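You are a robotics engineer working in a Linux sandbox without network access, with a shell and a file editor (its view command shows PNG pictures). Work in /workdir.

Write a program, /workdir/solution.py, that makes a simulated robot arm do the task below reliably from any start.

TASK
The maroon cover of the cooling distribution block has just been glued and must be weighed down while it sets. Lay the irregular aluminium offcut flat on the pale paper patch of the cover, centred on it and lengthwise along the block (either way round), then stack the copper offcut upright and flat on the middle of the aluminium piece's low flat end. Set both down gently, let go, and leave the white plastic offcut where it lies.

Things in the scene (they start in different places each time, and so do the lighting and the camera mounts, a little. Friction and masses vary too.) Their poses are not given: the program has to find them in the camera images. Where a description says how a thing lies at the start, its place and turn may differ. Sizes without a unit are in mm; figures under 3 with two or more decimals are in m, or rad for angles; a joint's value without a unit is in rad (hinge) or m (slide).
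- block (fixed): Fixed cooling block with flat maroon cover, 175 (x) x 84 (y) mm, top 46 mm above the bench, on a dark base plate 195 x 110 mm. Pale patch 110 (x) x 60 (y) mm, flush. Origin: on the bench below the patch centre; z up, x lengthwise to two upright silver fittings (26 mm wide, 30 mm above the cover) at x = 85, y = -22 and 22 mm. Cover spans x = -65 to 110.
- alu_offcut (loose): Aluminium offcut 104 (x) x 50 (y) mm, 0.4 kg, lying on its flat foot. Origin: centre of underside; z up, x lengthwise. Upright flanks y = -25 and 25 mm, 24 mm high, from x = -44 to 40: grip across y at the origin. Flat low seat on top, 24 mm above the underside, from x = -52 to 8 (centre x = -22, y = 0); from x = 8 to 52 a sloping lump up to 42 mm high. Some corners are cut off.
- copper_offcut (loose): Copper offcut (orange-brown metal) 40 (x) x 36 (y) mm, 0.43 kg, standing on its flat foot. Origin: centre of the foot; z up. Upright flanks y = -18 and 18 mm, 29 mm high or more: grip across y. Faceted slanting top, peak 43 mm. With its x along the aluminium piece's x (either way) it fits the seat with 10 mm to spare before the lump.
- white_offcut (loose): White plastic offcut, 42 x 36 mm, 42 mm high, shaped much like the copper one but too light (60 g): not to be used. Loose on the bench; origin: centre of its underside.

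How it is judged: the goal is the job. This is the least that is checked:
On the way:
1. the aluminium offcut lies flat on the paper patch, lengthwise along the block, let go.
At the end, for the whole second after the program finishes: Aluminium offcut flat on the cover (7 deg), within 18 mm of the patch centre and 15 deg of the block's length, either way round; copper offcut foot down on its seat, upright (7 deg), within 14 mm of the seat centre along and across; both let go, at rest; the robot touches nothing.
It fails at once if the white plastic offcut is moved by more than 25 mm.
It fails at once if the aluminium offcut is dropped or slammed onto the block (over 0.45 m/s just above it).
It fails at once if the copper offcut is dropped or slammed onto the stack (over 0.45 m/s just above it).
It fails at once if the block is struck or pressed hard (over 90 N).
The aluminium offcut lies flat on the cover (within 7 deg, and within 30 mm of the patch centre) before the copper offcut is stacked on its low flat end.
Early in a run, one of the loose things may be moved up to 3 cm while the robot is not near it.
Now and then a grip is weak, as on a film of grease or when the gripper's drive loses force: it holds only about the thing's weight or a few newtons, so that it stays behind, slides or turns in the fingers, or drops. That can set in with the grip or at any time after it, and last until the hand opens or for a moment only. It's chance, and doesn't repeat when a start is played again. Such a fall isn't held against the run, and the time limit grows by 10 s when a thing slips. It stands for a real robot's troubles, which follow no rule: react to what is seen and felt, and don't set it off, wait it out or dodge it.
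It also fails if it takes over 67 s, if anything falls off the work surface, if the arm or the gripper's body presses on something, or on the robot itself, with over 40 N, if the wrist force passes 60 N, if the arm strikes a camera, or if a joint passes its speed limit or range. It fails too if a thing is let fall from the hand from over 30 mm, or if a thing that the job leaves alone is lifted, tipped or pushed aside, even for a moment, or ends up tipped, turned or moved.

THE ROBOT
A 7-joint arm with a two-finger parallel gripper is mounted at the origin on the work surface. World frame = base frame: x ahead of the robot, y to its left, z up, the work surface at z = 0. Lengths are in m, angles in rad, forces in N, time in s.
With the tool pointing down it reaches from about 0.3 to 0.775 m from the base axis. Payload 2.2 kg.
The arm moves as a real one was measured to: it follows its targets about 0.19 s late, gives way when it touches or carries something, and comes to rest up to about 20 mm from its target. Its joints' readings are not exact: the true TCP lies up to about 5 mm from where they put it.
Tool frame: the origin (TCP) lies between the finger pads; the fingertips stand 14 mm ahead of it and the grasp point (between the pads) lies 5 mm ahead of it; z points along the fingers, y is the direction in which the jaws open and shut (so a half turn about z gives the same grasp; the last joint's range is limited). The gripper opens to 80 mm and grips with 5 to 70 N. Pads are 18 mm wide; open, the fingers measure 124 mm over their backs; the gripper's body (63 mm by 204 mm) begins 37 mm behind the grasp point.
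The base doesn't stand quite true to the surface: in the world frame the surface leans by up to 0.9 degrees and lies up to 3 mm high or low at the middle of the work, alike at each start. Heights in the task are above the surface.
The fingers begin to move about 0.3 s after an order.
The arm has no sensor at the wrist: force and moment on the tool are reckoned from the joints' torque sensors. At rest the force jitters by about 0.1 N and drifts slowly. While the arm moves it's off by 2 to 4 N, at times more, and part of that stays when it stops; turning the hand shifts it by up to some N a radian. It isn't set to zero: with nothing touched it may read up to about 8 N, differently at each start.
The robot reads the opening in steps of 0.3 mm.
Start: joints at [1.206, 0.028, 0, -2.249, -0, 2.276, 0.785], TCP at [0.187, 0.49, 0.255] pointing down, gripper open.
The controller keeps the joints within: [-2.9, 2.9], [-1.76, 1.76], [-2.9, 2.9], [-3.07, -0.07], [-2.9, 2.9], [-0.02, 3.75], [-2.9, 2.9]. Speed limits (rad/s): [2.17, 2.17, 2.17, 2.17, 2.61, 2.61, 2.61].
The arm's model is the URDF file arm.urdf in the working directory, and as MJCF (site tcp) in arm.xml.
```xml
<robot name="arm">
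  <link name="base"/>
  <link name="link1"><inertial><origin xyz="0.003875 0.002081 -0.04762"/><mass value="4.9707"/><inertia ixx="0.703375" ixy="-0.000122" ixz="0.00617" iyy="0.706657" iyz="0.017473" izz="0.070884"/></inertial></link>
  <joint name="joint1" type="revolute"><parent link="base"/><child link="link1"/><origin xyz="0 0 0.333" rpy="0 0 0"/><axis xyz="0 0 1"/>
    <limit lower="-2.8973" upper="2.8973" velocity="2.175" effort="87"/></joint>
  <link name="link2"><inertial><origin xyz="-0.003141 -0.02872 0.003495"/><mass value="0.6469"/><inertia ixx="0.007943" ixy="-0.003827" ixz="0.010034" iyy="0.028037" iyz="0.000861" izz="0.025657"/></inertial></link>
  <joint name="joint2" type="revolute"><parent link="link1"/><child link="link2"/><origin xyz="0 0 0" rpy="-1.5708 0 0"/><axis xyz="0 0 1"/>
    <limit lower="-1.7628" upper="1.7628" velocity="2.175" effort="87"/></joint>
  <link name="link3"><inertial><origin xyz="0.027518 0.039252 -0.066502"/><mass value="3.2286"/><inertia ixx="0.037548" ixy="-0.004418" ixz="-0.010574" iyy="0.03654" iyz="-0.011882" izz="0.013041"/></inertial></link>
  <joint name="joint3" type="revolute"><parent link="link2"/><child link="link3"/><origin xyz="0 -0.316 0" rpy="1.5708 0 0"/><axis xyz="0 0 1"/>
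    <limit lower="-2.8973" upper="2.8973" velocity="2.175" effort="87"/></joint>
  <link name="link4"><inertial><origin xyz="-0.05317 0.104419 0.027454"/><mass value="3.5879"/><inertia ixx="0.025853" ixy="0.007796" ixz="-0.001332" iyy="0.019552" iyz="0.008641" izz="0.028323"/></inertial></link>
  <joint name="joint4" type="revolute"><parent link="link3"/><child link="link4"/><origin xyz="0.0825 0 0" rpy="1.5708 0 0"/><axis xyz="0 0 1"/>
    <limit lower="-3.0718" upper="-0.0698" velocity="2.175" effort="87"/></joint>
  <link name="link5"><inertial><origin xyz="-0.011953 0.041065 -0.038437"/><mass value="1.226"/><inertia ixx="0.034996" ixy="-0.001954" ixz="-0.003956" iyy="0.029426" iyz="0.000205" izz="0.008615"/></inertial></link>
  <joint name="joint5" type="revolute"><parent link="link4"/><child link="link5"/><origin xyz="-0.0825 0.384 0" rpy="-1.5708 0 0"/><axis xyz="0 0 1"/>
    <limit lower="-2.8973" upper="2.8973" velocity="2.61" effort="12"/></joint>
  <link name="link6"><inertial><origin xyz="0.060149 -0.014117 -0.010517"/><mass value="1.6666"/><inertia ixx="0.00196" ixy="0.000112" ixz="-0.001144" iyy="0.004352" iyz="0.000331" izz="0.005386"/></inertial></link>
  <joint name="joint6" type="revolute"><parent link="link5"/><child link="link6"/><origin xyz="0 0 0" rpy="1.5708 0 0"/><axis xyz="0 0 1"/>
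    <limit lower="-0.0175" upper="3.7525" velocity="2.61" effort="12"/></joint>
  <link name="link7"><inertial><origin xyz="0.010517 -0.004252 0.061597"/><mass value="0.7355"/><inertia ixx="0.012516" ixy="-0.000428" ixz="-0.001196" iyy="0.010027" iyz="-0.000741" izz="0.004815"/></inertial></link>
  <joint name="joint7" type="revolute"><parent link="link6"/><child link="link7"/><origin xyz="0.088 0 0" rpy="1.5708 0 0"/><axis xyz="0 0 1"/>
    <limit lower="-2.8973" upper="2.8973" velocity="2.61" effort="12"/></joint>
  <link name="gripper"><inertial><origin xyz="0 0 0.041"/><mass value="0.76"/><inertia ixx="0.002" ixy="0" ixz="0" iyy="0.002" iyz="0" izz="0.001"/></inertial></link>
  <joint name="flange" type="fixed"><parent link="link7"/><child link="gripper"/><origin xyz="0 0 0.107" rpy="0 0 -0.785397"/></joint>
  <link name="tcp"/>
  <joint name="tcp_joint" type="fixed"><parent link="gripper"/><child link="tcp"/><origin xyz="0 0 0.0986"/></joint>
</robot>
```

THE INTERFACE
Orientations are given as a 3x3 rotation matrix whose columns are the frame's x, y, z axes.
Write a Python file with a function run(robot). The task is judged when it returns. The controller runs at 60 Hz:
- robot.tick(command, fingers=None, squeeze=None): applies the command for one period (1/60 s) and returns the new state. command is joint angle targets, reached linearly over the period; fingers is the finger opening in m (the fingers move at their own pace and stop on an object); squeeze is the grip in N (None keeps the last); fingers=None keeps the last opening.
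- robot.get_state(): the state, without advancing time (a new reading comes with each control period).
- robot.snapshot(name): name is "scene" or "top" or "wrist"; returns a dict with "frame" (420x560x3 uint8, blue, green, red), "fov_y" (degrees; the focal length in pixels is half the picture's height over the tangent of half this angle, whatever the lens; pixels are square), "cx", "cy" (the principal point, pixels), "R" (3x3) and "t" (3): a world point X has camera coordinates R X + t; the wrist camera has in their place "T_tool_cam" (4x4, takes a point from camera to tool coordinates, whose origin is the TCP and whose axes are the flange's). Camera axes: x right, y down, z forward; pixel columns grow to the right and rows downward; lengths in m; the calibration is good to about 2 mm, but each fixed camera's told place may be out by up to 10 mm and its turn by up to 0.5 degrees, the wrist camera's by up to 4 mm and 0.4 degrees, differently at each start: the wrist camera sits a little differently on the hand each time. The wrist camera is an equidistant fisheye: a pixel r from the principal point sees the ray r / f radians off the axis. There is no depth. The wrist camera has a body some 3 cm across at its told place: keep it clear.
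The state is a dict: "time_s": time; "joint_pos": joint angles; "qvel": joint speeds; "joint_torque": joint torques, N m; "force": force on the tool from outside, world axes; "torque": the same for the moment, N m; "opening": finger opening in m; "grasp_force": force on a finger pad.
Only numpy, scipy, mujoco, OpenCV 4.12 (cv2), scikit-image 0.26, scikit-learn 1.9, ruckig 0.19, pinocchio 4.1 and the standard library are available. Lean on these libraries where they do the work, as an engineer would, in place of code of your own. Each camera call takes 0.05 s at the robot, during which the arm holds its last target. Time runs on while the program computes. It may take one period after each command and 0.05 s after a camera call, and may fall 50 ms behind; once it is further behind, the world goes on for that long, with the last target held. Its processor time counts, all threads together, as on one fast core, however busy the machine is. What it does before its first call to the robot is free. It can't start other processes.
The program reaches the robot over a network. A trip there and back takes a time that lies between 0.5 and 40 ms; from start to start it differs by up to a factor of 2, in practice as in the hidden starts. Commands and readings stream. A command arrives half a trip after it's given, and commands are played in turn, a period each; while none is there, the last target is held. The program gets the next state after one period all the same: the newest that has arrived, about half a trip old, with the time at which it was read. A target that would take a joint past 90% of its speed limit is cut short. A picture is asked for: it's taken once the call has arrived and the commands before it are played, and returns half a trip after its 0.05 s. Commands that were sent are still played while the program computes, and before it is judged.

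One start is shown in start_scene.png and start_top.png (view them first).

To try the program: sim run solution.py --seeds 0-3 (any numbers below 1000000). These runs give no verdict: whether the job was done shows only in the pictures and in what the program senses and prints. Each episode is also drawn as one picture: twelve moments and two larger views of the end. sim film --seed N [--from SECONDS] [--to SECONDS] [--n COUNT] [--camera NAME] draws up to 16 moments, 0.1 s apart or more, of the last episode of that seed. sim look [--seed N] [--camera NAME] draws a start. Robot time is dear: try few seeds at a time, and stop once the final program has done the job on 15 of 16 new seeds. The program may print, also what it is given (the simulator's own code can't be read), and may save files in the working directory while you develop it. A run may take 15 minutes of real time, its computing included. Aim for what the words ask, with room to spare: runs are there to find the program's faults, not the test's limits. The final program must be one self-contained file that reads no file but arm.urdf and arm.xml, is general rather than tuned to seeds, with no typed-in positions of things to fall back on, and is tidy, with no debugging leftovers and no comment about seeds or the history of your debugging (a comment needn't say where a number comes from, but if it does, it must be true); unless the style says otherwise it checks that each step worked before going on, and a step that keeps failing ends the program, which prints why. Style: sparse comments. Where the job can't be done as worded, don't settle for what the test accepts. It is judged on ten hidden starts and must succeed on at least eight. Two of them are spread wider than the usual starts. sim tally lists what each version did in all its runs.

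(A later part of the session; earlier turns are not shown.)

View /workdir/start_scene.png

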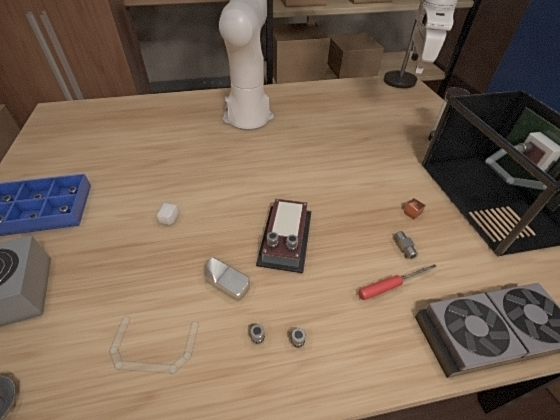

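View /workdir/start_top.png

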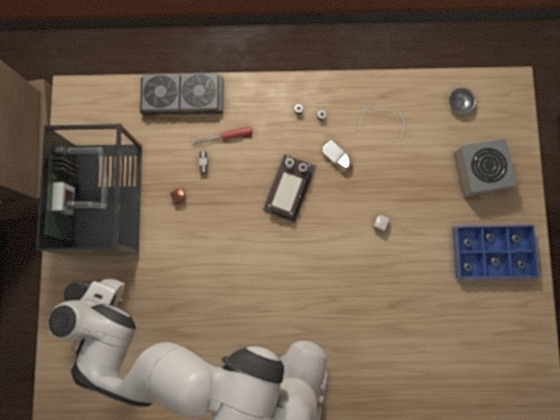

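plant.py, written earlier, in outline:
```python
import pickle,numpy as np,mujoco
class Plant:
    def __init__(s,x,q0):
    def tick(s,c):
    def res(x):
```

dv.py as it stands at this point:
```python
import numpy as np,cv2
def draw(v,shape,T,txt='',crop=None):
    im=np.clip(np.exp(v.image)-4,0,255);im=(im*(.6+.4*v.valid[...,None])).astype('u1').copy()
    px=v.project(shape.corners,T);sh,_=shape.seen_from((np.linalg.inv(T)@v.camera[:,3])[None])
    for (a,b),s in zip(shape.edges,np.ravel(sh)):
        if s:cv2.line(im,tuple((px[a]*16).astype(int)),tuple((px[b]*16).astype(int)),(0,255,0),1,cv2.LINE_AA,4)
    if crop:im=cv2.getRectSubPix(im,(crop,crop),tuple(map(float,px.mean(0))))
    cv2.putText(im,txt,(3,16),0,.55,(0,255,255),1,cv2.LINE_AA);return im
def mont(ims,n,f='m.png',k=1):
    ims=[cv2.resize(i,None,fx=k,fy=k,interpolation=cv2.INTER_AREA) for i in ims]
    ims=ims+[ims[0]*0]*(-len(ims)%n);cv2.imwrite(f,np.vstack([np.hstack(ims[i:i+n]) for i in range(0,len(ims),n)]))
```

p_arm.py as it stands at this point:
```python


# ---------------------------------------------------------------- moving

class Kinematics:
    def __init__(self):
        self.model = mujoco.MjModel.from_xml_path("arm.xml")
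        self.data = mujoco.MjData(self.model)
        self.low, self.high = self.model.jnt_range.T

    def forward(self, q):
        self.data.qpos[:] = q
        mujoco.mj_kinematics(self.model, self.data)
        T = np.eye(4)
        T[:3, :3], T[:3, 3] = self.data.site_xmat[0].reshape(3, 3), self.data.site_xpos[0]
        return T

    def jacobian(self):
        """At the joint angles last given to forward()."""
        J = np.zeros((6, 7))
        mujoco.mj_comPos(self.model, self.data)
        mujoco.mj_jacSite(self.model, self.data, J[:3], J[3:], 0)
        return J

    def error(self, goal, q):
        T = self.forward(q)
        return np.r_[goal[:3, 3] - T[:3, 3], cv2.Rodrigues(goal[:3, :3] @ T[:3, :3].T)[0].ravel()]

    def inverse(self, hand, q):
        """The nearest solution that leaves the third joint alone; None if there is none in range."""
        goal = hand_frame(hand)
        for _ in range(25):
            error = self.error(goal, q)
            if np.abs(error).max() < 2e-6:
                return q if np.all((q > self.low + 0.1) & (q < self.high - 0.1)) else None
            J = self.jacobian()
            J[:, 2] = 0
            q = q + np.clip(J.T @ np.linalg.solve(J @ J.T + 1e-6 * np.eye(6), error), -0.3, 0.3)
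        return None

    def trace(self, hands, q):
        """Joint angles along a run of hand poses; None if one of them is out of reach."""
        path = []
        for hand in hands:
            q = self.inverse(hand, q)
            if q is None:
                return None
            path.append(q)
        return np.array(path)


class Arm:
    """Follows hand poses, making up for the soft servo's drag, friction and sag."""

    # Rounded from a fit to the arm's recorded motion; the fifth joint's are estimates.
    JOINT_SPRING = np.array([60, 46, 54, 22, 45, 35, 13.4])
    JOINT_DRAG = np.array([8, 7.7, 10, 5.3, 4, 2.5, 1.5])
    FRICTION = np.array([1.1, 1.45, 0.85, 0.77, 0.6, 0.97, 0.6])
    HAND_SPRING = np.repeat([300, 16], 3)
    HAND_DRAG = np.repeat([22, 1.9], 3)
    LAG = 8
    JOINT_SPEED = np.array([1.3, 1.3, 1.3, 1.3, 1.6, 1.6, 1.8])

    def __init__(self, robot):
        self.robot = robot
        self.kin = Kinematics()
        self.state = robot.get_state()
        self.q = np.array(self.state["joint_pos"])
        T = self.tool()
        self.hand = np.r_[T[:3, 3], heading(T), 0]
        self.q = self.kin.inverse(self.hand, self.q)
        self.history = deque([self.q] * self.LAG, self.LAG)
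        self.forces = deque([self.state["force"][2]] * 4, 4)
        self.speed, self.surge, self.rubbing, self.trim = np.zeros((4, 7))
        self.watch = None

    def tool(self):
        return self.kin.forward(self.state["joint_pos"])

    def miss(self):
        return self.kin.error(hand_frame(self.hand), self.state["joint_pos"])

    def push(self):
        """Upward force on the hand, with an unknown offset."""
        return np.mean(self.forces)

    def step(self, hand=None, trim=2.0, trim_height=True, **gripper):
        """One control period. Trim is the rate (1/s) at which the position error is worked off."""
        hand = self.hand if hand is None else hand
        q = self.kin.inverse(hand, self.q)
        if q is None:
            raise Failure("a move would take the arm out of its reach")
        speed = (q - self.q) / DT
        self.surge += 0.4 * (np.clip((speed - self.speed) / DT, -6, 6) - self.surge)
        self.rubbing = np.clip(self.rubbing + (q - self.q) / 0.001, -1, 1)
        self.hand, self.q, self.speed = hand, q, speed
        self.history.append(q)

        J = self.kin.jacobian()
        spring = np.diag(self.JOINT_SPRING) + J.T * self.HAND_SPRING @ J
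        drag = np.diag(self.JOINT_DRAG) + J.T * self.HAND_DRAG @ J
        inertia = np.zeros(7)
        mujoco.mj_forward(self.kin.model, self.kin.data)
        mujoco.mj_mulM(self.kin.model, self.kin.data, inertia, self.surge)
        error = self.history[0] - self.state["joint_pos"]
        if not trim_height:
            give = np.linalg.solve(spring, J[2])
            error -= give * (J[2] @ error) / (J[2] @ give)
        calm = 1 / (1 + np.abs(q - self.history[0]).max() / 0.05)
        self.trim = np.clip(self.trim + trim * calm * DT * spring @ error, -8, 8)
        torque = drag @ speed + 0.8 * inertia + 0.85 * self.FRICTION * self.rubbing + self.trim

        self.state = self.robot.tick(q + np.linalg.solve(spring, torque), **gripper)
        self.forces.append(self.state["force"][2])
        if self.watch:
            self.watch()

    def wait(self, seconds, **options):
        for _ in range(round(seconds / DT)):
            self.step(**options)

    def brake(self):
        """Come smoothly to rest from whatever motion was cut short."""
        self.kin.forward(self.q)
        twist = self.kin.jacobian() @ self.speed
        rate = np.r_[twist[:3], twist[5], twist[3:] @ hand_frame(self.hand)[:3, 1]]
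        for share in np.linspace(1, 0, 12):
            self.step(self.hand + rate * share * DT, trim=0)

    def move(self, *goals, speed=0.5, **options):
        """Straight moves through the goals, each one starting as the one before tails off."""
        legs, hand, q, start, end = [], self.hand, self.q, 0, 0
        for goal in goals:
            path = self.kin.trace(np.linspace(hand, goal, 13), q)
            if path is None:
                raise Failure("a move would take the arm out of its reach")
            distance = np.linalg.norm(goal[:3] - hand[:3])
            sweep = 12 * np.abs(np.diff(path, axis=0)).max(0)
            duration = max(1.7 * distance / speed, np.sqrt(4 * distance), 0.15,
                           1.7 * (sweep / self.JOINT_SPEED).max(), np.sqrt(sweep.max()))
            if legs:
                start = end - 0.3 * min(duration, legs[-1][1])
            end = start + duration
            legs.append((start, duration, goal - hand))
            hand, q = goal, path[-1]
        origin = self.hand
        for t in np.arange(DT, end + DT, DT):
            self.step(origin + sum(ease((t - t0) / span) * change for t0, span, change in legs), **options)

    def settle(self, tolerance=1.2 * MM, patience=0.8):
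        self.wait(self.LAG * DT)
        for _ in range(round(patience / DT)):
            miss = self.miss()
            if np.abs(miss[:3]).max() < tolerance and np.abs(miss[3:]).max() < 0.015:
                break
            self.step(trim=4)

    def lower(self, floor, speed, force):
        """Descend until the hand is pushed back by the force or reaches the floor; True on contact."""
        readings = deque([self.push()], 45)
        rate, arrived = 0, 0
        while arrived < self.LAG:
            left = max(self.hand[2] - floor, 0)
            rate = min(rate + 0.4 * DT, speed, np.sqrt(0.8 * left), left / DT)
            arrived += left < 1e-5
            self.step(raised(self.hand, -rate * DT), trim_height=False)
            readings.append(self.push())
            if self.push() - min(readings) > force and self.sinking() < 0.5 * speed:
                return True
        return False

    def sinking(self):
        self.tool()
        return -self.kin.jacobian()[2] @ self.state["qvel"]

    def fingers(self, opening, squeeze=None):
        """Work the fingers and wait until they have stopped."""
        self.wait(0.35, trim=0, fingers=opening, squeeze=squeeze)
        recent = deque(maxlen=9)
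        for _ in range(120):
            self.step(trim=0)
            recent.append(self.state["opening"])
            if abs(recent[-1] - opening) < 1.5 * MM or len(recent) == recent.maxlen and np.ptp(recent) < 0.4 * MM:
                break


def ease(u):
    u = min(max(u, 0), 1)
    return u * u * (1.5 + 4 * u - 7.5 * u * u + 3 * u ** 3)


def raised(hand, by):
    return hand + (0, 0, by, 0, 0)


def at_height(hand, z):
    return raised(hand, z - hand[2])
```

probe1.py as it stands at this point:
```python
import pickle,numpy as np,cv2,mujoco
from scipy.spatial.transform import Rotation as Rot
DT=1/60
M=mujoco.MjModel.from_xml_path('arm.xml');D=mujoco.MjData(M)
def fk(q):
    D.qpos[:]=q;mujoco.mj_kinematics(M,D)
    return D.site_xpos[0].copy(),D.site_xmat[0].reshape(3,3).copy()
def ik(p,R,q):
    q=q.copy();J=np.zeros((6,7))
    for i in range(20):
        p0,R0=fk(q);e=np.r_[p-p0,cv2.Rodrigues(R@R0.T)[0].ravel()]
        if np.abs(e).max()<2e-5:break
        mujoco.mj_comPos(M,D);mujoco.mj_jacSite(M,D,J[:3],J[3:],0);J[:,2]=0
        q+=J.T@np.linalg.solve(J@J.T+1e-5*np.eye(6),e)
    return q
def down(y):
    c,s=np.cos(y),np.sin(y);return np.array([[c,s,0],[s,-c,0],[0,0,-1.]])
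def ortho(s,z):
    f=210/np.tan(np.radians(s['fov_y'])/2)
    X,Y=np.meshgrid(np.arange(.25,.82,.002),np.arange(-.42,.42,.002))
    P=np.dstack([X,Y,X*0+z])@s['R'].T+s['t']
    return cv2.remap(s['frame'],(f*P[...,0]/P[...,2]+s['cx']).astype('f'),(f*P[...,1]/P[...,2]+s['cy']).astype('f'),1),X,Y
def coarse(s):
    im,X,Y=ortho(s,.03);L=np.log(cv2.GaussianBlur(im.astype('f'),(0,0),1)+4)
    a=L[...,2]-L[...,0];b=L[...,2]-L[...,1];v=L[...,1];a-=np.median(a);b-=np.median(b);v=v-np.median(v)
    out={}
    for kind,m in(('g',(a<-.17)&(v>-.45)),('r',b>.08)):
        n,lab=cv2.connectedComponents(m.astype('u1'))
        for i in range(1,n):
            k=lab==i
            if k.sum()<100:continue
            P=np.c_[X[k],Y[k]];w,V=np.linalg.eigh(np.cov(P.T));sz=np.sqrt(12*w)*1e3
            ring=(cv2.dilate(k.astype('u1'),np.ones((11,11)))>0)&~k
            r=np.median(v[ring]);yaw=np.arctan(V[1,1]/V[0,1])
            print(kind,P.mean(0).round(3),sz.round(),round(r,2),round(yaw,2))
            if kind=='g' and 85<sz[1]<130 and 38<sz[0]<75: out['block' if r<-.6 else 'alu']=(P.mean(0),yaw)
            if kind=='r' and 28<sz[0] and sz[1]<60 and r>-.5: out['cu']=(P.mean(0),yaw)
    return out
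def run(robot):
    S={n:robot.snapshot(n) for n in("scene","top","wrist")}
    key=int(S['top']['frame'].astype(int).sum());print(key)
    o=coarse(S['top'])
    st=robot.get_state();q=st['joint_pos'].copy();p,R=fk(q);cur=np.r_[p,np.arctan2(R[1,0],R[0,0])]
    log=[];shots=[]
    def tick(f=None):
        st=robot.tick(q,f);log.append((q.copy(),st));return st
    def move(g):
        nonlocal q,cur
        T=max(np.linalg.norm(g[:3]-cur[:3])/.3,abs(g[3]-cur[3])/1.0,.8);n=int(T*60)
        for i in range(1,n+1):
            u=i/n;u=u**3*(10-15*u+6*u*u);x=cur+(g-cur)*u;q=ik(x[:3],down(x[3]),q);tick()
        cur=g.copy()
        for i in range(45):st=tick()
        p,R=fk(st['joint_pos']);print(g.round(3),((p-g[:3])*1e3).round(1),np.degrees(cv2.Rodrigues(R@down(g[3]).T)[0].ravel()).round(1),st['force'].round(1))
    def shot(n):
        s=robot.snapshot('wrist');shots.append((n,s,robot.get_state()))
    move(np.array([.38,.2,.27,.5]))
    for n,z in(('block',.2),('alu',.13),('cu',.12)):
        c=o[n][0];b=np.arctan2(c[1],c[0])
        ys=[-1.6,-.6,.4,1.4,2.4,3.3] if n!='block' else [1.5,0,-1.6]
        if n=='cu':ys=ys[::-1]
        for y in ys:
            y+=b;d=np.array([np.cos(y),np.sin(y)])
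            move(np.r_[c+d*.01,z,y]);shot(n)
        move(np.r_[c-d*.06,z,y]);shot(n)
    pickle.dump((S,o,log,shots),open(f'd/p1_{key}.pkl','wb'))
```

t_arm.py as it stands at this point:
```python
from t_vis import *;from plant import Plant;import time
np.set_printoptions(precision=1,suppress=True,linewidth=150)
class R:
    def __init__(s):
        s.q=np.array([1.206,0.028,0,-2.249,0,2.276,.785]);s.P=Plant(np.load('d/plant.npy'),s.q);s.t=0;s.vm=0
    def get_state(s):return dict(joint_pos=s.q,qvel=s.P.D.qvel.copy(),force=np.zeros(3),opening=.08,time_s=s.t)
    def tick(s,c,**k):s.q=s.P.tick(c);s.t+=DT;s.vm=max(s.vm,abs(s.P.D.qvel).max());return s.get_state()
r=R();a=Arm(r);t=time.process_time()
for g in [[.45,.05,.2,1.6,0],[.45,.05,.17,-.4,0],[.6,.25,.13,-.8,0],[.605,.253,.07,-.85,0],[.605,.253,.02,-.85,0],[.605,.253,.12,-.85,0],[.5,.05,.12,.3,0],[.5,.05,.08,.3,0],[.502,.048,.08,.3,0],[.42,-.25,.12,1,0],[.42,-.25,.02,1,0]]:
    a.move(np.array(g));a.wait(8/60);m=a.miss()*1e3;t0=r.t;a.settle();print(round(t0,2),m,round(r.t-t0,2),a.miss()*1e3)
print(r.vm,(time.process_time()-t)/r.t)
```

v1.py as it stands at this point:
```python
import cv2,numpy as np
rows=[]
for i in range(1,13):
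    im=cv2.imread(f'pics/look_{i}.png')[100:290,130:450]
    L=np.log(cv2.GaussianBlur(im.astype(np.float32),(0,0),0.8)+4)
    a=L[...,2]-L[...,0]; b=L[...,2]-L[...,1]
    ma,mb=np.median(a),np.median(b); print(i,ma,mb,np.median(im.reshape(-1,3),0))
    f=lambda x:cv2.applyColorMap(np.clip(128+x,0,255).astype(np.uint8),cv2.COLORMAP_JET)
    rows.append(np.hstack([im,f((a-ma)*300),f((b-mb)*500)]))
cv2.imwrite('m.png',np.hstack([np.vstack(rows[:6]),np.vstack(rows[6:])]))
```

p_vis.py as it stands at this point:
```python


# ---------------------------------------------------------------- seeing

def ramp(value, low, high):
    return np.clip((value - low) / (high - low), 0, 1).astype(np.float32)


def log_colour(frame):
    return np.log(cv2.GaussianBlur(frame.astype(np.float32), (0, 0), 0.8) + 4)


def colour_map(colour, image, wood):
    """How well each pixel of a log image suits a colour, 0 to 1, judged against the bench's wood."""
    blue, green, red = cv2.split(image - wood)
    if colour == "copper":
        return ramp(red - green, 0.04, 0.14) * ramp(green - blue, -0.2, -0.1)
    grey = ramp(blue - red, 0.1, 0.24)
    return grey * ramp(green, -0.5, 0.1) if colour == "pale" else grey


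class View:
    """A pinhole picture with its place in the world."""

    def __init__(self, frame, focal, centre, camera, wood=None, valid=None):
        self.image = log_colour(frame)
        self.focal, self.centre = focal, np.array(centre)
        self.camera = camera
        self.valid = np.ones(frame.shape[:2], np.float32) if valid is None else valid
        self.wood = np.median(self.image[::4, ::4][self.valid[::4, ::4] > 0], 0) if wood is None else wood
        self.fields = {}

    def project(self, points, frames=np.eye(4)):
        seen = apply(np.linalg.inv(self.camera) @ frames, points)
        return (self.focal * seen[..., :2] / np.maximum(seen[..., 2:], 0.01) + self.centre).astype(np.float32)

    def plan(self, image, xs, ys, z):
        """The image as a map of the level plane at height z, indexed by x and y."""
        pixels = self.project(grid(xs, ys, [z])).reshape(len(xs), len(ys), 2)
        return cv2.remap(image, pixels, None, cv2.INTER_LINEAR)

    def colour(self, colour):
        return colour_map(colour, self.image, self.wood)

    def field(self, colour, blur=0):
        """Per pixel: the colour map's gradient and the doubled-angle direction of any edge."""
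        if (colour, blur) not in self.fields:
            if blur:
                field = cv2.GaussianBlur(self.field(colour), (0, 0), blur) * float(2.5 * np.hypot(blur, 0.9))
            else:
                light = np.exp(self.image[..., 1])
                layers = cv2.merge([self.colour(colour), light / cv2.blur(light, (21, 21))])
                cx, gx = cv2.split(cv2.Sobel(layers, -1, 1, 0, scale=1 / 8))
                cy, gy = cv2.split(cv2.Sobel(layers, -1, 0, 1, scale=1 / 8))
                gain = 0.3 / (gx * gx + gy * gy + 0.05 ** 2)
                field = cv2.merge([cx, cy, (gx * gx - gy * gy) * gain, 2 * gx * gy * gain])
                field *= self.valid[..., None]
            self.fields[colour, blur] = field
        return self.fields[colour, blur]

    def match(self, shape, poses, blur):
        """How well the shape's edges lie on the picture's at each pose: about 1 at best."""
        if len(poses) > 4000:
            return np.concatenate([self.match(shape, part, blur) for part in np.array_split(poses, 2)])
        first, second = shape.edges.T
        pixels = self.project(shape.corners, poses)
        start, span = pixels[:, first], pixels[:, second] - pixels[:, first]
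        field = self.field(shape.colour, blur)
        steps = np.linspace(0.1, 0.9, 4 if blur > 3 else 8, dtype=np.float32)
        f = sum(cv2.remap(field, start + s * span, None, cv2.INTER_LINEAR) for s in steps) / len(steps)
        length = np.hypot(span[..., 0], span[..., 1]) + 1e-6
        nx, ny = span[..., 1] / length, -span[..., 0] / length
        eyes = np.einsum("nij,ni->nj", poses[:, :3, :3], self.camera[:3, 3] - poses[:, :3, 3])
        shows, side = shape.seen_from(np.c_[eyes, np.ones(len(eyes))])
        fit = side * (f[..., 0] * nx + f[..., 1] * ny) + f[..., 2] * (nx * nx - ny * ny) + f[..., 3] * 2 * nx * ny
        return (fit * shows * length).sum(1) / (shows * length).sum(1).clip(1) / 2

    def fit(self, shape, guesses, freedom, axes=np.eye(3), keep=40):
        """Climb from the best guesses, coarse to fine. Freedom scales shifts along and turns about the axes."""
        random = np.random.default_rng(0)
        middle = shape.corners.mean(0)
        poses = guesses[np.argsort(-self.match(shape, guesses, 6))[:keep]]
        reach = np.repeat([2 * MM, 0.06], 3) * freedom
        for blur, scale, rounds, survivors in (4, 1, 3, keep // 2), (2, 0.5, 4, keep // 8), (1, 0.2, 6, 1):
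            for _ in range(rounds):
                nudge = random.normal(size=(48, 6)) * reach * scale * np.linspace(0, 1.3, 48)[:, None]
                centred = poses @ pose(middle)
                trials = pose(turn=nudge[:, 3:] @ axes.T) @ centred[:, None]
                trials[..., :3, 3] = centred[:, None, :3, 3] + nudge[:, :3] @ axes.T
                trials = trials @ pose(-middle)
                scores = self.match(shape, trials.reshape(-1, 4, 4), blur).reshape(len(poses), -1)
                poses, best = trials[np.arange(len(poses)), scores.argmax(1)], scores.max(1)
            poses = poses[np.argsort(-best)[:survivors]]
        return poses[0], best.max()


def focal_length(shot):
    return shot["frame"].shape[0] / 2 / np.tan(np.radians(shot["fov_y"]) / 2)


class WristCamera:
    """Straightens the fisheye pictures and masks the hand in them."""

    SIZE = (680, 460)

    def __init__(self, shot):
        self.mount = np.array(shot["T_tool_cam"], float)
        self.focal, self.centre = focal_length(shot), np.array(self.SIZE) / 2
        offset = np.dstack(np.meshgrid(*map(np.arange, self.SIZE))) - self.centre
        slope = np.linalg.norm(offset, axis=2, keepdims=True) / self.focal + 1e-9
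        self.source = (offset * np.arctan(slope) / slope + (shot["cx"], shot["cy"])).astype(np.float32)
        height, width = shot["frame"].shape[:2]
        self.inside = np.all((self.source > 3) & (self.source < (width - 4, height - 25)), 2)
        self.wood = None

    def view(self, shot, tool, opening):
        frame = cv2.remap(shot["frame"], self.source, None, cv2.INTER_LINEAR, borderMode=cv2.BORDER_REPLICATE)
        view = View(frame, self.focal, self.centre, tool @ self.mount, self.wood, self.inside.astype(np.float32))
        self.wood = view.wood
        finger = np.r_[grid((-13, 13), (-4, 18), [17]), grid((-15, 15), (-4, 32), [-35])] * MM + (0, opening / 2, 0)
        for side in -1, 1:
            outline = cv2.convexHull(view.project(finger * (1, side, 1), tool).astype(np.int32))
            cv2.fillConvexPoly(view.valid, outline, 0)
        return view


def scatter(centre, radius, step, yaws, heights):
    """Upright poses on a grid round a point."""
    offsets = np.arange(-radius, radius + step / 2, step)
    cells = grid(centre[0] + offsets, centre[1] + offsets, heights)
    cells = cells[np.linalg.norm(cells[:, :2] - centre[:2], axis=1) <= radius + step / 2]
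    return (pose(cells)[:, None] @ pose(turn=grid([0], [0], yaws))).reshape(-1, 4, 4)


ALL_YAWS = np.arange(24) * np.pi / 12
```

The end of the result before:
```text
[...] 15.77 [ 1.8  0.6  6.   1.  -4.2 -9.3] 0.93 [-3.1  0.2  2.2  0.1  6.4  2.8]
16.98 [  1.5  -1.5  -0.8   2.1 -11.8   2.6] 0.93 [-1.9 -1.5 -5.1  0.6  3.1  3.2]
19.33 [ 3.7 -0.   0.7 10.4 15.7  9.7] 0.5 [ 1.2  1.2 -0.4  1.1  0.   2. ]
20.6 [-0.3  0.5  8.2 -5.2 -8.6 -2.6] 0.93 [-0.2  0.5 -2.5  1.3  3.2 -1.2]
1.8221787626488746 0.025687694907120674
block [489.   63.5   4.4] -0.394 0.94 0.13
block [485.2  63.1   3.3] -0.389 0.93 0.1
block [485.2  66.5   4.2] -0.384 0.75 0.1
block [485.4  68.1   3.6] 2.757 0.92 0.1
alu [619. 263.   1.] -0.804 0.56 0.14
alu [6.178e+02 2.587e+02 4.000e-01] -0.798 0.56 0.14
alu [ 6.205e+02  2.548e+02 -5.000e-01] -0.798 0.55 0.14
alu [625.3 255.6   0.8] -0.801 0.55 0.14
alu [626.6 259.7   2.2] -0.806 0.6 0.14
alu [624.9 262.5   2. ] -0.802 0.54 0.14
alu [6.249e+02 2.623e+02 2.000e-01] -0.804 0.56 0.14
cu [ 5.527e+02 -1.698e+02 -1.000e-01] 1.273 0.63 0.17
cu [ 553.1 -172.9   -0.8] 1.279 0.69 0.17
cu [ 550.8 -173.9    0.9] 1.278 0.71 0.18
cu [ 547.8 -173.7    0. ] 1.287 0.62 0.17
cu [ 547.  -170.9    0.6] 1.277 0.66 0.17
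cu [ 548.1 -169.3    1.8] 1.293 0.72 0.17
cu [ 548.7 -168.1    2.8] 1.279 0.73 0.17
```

```bash
cd /workdir; cat > tune.py <<'E'
import numpy as np,sys
from plant import Plant
from multiprocessing import Pool
src=open('p_head.py').read()+open('p_arm.py').read()
for a,b in [("0.4 * (np.clip","P[0] * (np.clip"),("/ 0.001, -1","/ P[1], -1"),("/ 0.05)","/ P[2])"),("trim * calm","P[3]*trim * calm"),("drag @ speed + 0.8 * inertia + 0.85","P[4]*drag @ speed + P[5] * inertia + P[6]"),("u * u * (1.5 + 4 * u - 7.5 * u * u + 3 * u ** 3)","u**3*(10-15*u+6*u*u)"),("np.sqrt(4 * distance)","np.sqrt(5 * distance)")]:
    assert a in src,a;src=src.replace(a,b)
G={};exec(src,G)
class R:
    def __init__(s,k):
        x=np.load('d/plant.npy');x[4]=np.log(45);x[11]=np.log(4)
        if k:r=np.random.default_rng(k);x[:25]+=r.normal(size=25)*.08;x[32]+=k-1.5
        s.q=np.array([1.206,0.028,0,-2.249,0,2.276,.785]);s.P=Plant(x,s.q)
    def get_state(s):return dict(joint_pos=s.q,qvel=s.P.D.qvel.copy(),force=np.zeros(3),opening=.08)
    def tick(s,c,**k):s.q=s.P.tick(c);return s.get_state()
def cost(x,show=0):
    G['P']=P=np.exp(x);P[0]=min(P[0],1);G['Arm'].LAG=int(round(P[7]));E=[]
    for k in range(3):
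        a=G['Arm'](R(k))
        for g in [[.45,.05,.2,1.6,0],[.45,.05,.17,-.4,0],[.6,.25,.13,-.8,0],[.605,.253,.07,-.85,0],[.605,.253,.02,-.85,0],[.605,.253,.12,-.85,0],[.5,.05,.12,.3,0],[.5,.05,.08,.3,0],[.502,.048,.08,.3,0],[.42,-.25,.12,1,0],[.42,-.25,.02,1,0]]:
            a.move(np.array(g));e=[]
            for w in(8,10,10,10):a.wait(w/60);e.append(np.linalg.norm(a.miss()*[1,1,1,.1,.1,.1])*1e3)
            E.append(e)
    if show:print(np.mean(E,0),np.max(E,0))
    return np.sqrt(np.mean(np.square(E)))
if __name__=='__main__':
    np.set_printoptions(precision=4,suppress=True)
    m=np.log([.8,.001,.05,.6,1,1,.85,8]);s=np.array([.3,1,1,.5,.1,.15,.2,.15]);r=np.random.default_rng(0);cost(m,1)
    with Pool(4) as p:
        for it in range(7):
            X=m+s*r.normal(size=(40,8));c=np.array(p.map(cost,X));B=X[np.argsort(c)[:8]];m=B.mean(0);s=.5*s+.5*B.std(0);print(c.min(),np.exp(m))
    cost(m,1)
E
export OMP_NUM_THREADS=1; time python3 tune.py
```

```text
[1.6748 1.4768 1.3787 1.3024] [3.8136 3.4524 3.1066 2.8386]
1.7160680023477002 [0.8696 0.0008 0.0436 0.6591 0.9429 1.0177 0.8454 8.4808]
1.7204205589032457 [0.885  0.0007 0.0586 0.5793 0.9293 0.9839 0.878  8.3509]
1.475100258528336 [0.8626 0.0006 0.0535 0.6207 0.9188 0.9896 0.9049 8.7938]
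1.55639988669777 [0.8549 0.0006 0.0618 0.613  0.9234 0.9849 0.8814 9.0194]
1.511663307592263 [0.9279 0.0006 0.0709 0.4934 0.9375 0.9922 0.9027 9.1974]
1.4605544772424184 [0.8528 0.0004 0.0823 0.5501 0.9423 0.9838 0.8883 8.9284]
1.4636110159527513 [0.8773 0.0005 0.0814 0.5371 0.9365 0.9642 0.8959 8.9101]
[1.451  1.3046 1.1676 1.0524] [4.1265 3.5732 3.0116 2.6145]

real	1m31.258s
user	5m17.062s
sys	0m0.223s
```

```bash
cd /workdir; python3 - <<'E'
s=open('p_arm.py').read()
for a,b in [("0.4 * (np.clip","0.85 * (np.clip"),("/ 0.001, -1","/ 0.0006, -1"),("/ 0.05)","/ 0.07)"),("trim=2.0","trim=1.1"),("trim=4","trim=2.2"),
("drag @ speed + 0.8 * inertia + 0.85 * self.FRICTION * self.rubbing + self.trim","0.95 * (drag @ speed + inertia) + 0.88 * self.FRICTION * self.rubbing + J[2] * self.load + self.trim"),
("u * u * (1.5 + 4 * u - 7.5 * u * u + 3 * u ** 3)","u ** 3 * (10 - 15 * u + 6 * u * u)"),("np.sqrt(4 * distance)","np.sqrt(5 * distance)"),("1.7 *","1.875 *"),("np.sqrt(sweep.max())","np.sqrt(1.2 * sweep.max())"),
("        self.watch = None\n","        self.load = 0\n        self.watch = None\n")]:
    assert a in s,a;s=s.replace(a,b)
open('p_arm.py','w').write(s)
E
cat > p_sur.py <<'E'


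class Survey:
    """Rough places of things, from a map of the bench made with the top camera."""

    CELL = 3 * MM
    XS, YS = np.arange(0.1, 0.95, CELL), np.arange(-0.65, 0.65, CELL)

    def __init__(self, shot):
        camera = np.eye(4)
        camera[:3, :3], camera[:3, 3] = shot["R"], shot["t"]
        view = View(shot["frame"], focal_length(shot), (shot["cx"], shot["cy"]), np.linalg.inv(camera))
        self.image = view.plan(view.image, self.XS, self.YS, 35 * MM)
        self.cells = grid(self.XS, self.YS, [0]).reshape(len(self.XS), len(self.YS), 3)
        distance = np.linalg.norm(self.cells, axis=2)
        self.reachable = (distance > 0.27) & (distance < 0.8) & (self.cells[..., 0] > 0.22)
        self.wood = np.median(self.image[self.reachable], 0)

    def peaks(self, layer, pattern, size, yaws, count):
        """The best places and turns of a pattern, which is a function of x and y in mm."""
        x, y = np.mgrid[-size:size + 1, -size:size + 1] * self.CELL / MM
        scores = []
        for c, s in zip(np.cos(yaws), np.sin(yaws)):
            template = cv2.blur(pattern(c * x + s * y, c * y - s * x).astype(np.float32), (3, 3))
            scores.append(np.pad(cv2.matchTemplate(layer, template / np.abs(template).sum(), cv2.TM_CCORR), size))
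        best, turn = np.where(self.reachable, np.max(scores, 0), -1), np.argmax(scores, 0)
        found = []
        for _ in range(count):
            cell = np.unravel_index(best.argmax(), best.shape)
            if best[cell] > 0.1:
                found.append(pose(self.cells[cell], (0, 0, yaws[turn[cell]])))
            best[np.linalg.norm(self.cells - self.cells[cell], axis=2) < 0.07] = -1
        return found

    def blocks(self):
        def pattern(x, y):
            patch = (abs(x) < 55) & (abs(y) < 30)
            body = (abs(x - 22) < 94) & (abs(y) < 50)
            bench = (abs(x - 22) < 118) & (abs(y) < 74) & ~body
            return share(patch) + share(bench) - 2 * share(body & ~patch)
        light = ramp(self.image[..., 1] - self.wood[1], -1, -0.3) + colour_map("pale", self.image, self.wood) / 2
        return self.peaks(light, pattern, 52, ALL_YAWS, 2)

    def offcuts(self, shape, block):
        length, width = np.ptp(shape.corners[:, :2], axis=0) / 2 / MM

        def pattern(x, y):
            outside = np.maximum(abs(x) - length, abs(y) - width)
            return share(outside < 0) - 1.5 * share((outside > 5) & (outside < 20))
        layer = colour_map(shape.colour, self.image, self.wood) * ~on_cover(block, self.cells, 15 * MM)
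        return self.peaks(layer, pattern, 28, ALL_YAWS[:12], 2)


def share(mask):
    return mask / mask.sum()


def on_cover(block, points, margin=0):
    local = apply(np.linalg.inv(block), points)
    return (abs(local[..., 0] - 22.5 * MM) < 87.5 * MM + margin) & (abs(local[..., 1]) < 42 * MM + margin)
E
cat p_head.py p_vis.py p_sur.py p_arm.py > t_vis.py
for s in $(seq 13 36); do sim look --seed $s --camera top >/dev/null; done
cat > v4.py <<'E'
import pickle,time
exec(open('t_vis.py').read().replace("            if best[cell] > 0.1:","            print('%.2f'%best[cell],end=' ')\n            if best[cell] > 0.1:"));from dv import *
S=pickle.load(open('d/start_83281467.pkl','rb'))[0]['top'];ims=[]
for i in list(range(1,13))+list(range(14,38)):
    S['frame']=im=cv2.imread(f'pics/look_{i}.png');t=time.process_time();s=Survey(S);b=s.blocks();r=[b,s.offcuts(ALU,b[0]),s.offcuts(COPPER,b[0])];print(i,round(time.process_time()-t,2),[x[0][:2,3].round(2) for x in r])
    for L,c in zip(r,[(0,255,0),(255,0,0),(0,255,255)]):
        P=apply(L[0],np.array([[0,0,.035],[.06,0,.035]]))@S['R'].T+S['t'];u=(focal_length(S)*P[:,:2]/P[:,2:]+[S['cx'],S['cy']]).astype(int)
        cv2.circle(im,tuple(u[0]),3,c,-1);cv2.line(im,tuple(u[0]),tuple(u[1]),c)
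    ims.append(im[90:290,130:450])
mont(ims,6)
E
OMP_NUM_THREADS=1 python3 v4.py
```

View /workdir/m.png

```text
0.26 0.16 0.34 0.13 0.37 0.26 1 0.15 [array([0.62, 0.06]), array([0.42, 0.13]), array([0.61, 0.2 ])]
0.39 0.21 0.35 0.13 0.36 0.26 2 0.14 [array([0.61, 0.  ]), array([ 0.45, -0.15]), array([0.63, 0.3 ])]
0.36 0.17 0.34 0.15 0.37 0.25 3 0.14 [array([0.51, 0.  ]), array([0.7 , 0.15]), array([0.49, 0.26])]
0.29 0.20 0.33 0.13 0.36 0.25 4 0.14 [array([ 0.55, -0.05]), array([ 0.49, -0.26]), array([0.49, 0.28])]
0.37 0.15 0.36 0.13 0.36 0.25 5 0.14 [array([0.55, 0.1 ]), array([ 0.59, -0.33]), array([ 0.43, -0.28])]
0.32 0.18 0.34 0.15 0.35 0.27 6 0.15 [array([0.47, 0.05]), array([ 0.53, -0.3 ]), array([ 0.68, -0.17])]
0.35 0.17 0.36 0.15 0.31 0.25 7 0.18 [array([ 0.61, -0.09]), array([0.45, 0.33]), array([0.63, 0.3 ])]
0.32 0.17 0.36 0.12 0.32 0.27 8 0.18 [array([0.58, 0.  ]), array([0.54, 0.2 ]), array([0.42, 0.24])]
0.35 0.13 0.33 0.13 0.25 0.23 9 0.14 [array([0.59, 0.04]), array([ 0.53, -0.3 ]), array([0.78, 0.1 ])]
0.22 0.13 0.35 0.12 0.27 0.25 10 0.13 [array([0.63, 0.05]), array([0.57, 0.21]), array([0.43, 0.15])]
0.33 0.18 0.30 0.13 0.31 0.24 11 0.13 [array([0.5 , 0.07]), array([0.57, 0.31]), array([ 0.35, -0.32])]
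0.31 0.14 0.34 0.13 0.35 0.26 12 0.14 [array([ 0.48, -0.03]), array([ 0.54, -0.2 ]), array([0.54, 0.28])]
0.28 0.12 0.31 0.14 0.35 0.28 14 0.14 [array([0.61, 0.01]), array([ 0.42, -0.33]), array([ 0.6 , -0.33])]
0.30 0.15 0.37 0.13 0.37 0.27 15 0.14 [array([ 0.51, -0.08]), array([0.6 , 0.33]), array([ 0.67, -0.2 ])]
0.23 0.12 0.33 0.15 0.36 0.27 16 0.14 [array([0.69, 0.07]), array([0.46, 0.18]), array([ 0.53, -0.25])]
0.27 0.24 0.35 0.16 0.36 0.25 17 0.14 [array([ 0.64, -0.05]), array([ 0.6 , -0.39]), array([0.46, 0.23])]
0.30 0.12 0.35 0.12 0.27 0.25 18 0.14 [array([ 0.6 , -0.05]), array([0.57, 0.28]), array([0.75, 0.13])]
0.38 0.18 0.29 0.13 0.37 0.05 19 0.14 [array([ 0.51, -0.03]), array([0.61, 0.31]), array([0.42, 0.13])]
0.26 0.13 0.36 0.12 0.33 0.28 20 0.14 [array([0.52, 0.06]), array([0.43, 0.34]), array([ 0.6 , -0.33])]
0.31 0.14 0.35 0.13 0.37 0.25 21 0.14 [array([0.47, 0.01]), array([0.7 , 0.15]), array([ 0.68, -0.22])]
0.27 0.15 0.32 0.13 0.29 0.23 22 0.14 [array([ 0.59, -0.1 ]), array([0.57, 0.16]), array([ 0.55, -0.37])]
0.32 0.16 0.36 0.16 0.27 0.19 23 0.15 [array([0.59, 0.  ]), array([0.49, 0.15]), array([ 0.66, -0.3 ])]
0.28 0.15 0.34 0.17 0.37 0.15 24 0.14 [array([ 0.62, -0.09]), array([0.64, 0.29]), array([ 0.46, -0.18])]
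0.29 0.23 0.34 0.15 0.37 0.25 25 0.14 [array([0.45, 0.03]), array([ 0.37, -0.31]), array([0.52, 0.15])]
0.28 0.15 0.32 0.14 0.34 0.19 26 0.17 [array([ 0.6 , -0.03]), array([0.39, 0.24]), array([0.65, 0.17])]
0.35 0.18 0.34 0.14 0.36 0.17 27 0.18 [array([0.61, 0.  ]), array([ 0.56, -0.21]), array([0.6 , 0.23])]
0.32 0.16 0.34 0.17 0.35 0.02 28 0.18 [array([0.66, 0.06]), array([0.66, 0.2 ]), array([ 0.48, -0.28])]
0.33 0.16 0.35 0.14 0.33 0.23 29 0.18 [array([0.66, 0.05]), array([ 0.54, -0.2 ]), array([ 0.64, -0.19])]
0.28 0.18 0.34 0.15 0.36 0.25 30 0.19 [array([0.62, 0.06]), array([0.47, 0.12]), array([ 0.54, -0.27])]
0.27 0.13 0.36 0.15 0.36 0.27 31 0.19 [array([ 0.49, -0.03]), array([ 0.51, -0.15]), array([0.67, 0.19])]
0.28 0.18 0.35 0.14 0.36 0.23 32 0.19 [array([ 0.57, -0.1 ]), array([0.5 , 0.27]), array([ 0.42, -0.35])]
0.32 0.16 0.34 0.13 0.37 0.06 33 0.19 [array([ 0.56, -0.06]), array([0.46, 0.22]), array([0.56, 0.37])]
0.25 0.17 0.36 0.13 0.35 0.26 34 0.2 [array([0.6 , 0.05]), array([0.56, 0.28]), array([0.69, 0.27])]
0.26 0.13 0.32 0.15 0.32 0.28 35 0.2 [array([ 0.6 , -0.01]), array([0.61, 0.24]), array([0.34, 0.33])]
0.19 0.12 0.32 0.15 0.37 0.28 36 0.19 [array([ 0.45, -0.05]), array([0.65, 0.15]), array([ 0.62, -0.34])]
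0.23 0.15 0.36 0.18 0.35 0.27 37 0.2 [array([0.63, 0.01]), array([ 0.39, -0.27]), array([ 0.54, -0.3 ])]
```

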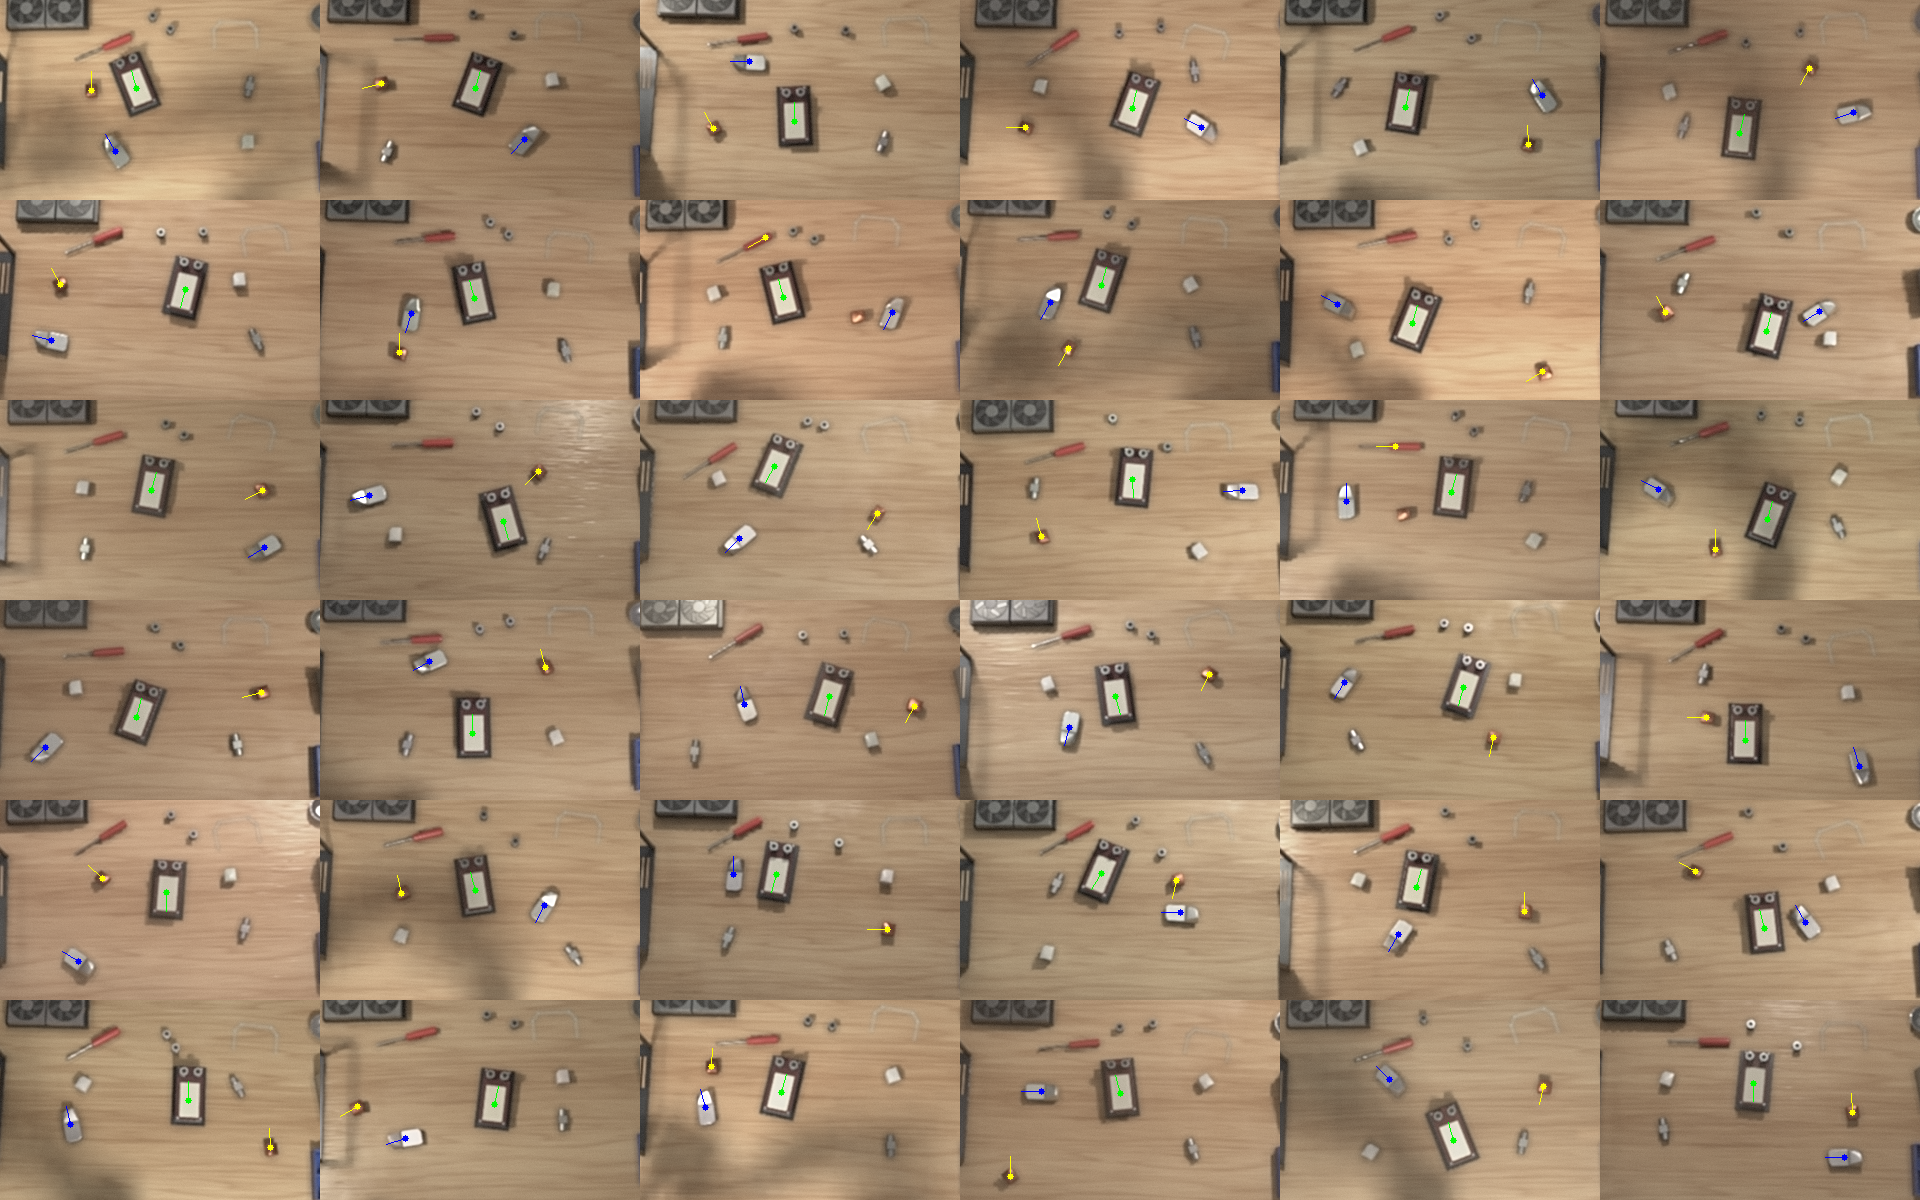

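```bash
cd /workdir; python3 - <<'E'
s=open('p_vis.py').read()
s=s.replace("""    grey = ramp(blue - red, 0.1, 0.24)
""","""    if colour == "crimson":
        return ramp(red - green, 0.2, 0.35) * ramp(blue - green, 0.05, 0.12)
    if colour == "foreign":
        return ramp(np.maximum(abs(red - green), abs(green - blue)), 0.05, 0.1)
    grey = ramp(blue - red, 0.1, 0.24)
""")
open('p_vis.py','w').write(s)
s=open('p_sur.py').read()
s=s.replace("""        light = ramp(self.image[..., 1] - self.wood[1], -1, -0.3) + colour_map("pale", self.image, self.wood) / 2
        return self.peaks(light, pattern""","""        darkness = ramp(self.wood[1] - self.image[..., 1], 0.1, 0.5)
        return self.peaks(self.colour("foreign") * (0.5 - 1.5 * darkness), pattern""")
s=s.replace("layer = colour_map(shape.colour, self.image, self.wood) *","layer = (self.colour(shape.colour) - self.colour(\"crimson\")) *")
s=s.replace("    def peaks(","""    def colour(self, colour):
        return colour_map(colour, self.image, self.wood)

    def peaks(""")
open('p_sur.py','w').write(s)
E
cat p_head.py p_vis.py p_sur.py p_arm.py > t_vis.py; OMP_NUM_THREADS=1 python3 v4.py | cut -c1-40
```

View /workdir/m.png

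```text
0.39 0.25 0.34 0.13 0.37 0.17 1 0.17 [ar
0.48 0.20 0.35 0.13 0.36 0.18 2 0.14 [ar
0.47 0.21 0.34 0.15 0.37 0.16 3 0.13 [ar
0.42 0.21 0.33 0.13 0.36 0.14 4 0.14 [ar
0.49 0.21 0.36 0.13 0.36 0.16 5 0.14 [ar
0.35 0.19 0.34 0.15 0.35 0.22 6 0.13 [ar
0.45 0.21 0.36 0.15 0.31 0.14 7 0.14 [ar
0.43 0.19 0.36 0.12 0.32 0.17 8 0.13 [ar
0.46 0.23 0.33 0.13 0.23 0.17 9 0.13 [ar
0.36 0.19 0.35 0.12 0.27 0.17 10 0.13 [a
0.42 0.20 0.30 0.13 0.31 0.15 11 0.13 [a
0.43 0.19 0.34 0.13 0.35 0.17 12 0.13 [a
0.41 0.17 0.31 0.14 0.35 0.21 14 0.13 [a
0.41 0.19 0.37 0.13 0.37 0.19 15 0.14 [a
0.30 0.19 0.33 0.15 0.36 0.20 16 0.13 [a
0.38 0.24 0.35 0.16 0.36 0.15 17 0.13 [a
0.41 0.19 0.35 0.12 0.25 0.20 18 0.14 [a
0.47 0.20 0.29 0.13 0.37 0.07 19 0.14 [a
0.38 0.20 0.36 0.12 0.33 0.21 20 0.14 [a
0.45 0.19 0.35 0.13 0.37 0.14 21 0.14 [a
0.38 0.19 0.32 0.13 0.29 0.21 22 0.13 [a
0.38 0.21 0.36 0.16 0.27 0.13 23 0.13 [a
0.40 0.19 0.34 0.16 0.37 0.10 24 0.13 [a
0.42 0.19 0.34 0.15 0.37 0.16 25 0.14 [a
0.33 0.19 0.32 0.14 0.34 0.17 26 0.13 [a
0.45 0.20 0.34 0.14 0.36 0.12 27 0.13 [a
0.39 0.19 0.34 0.15 0.35 0.09 28 0.13 [a
0.40 0.24 0.35 0.14 0.33 0.16 29 0.14 [a
0.38 0.19 0.34 0.15 0.36 0.16 30 0.14 [a
0.39 0.19 0.36 0.15 0.36 0.18 31 0.14 [a
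0.39 0.20 0.35 0.14 0.36 0.14 32 0.15 [a
0.43 0.19 0.34 0.13 0.37 0.09 33 0.17 [a
0.39 0.19 0.36 0.13 0.35 0.17 34 0.18 [a
0.37 0.19 0.32 0.15 0.32 0.23 35 0.17 [a
0.31 0.19 0.32 0.15 0.37 0.22 36 0.17 [a
0.35 0.19 0.36 0.18 0.35 0.16 37 0.18 [a
```

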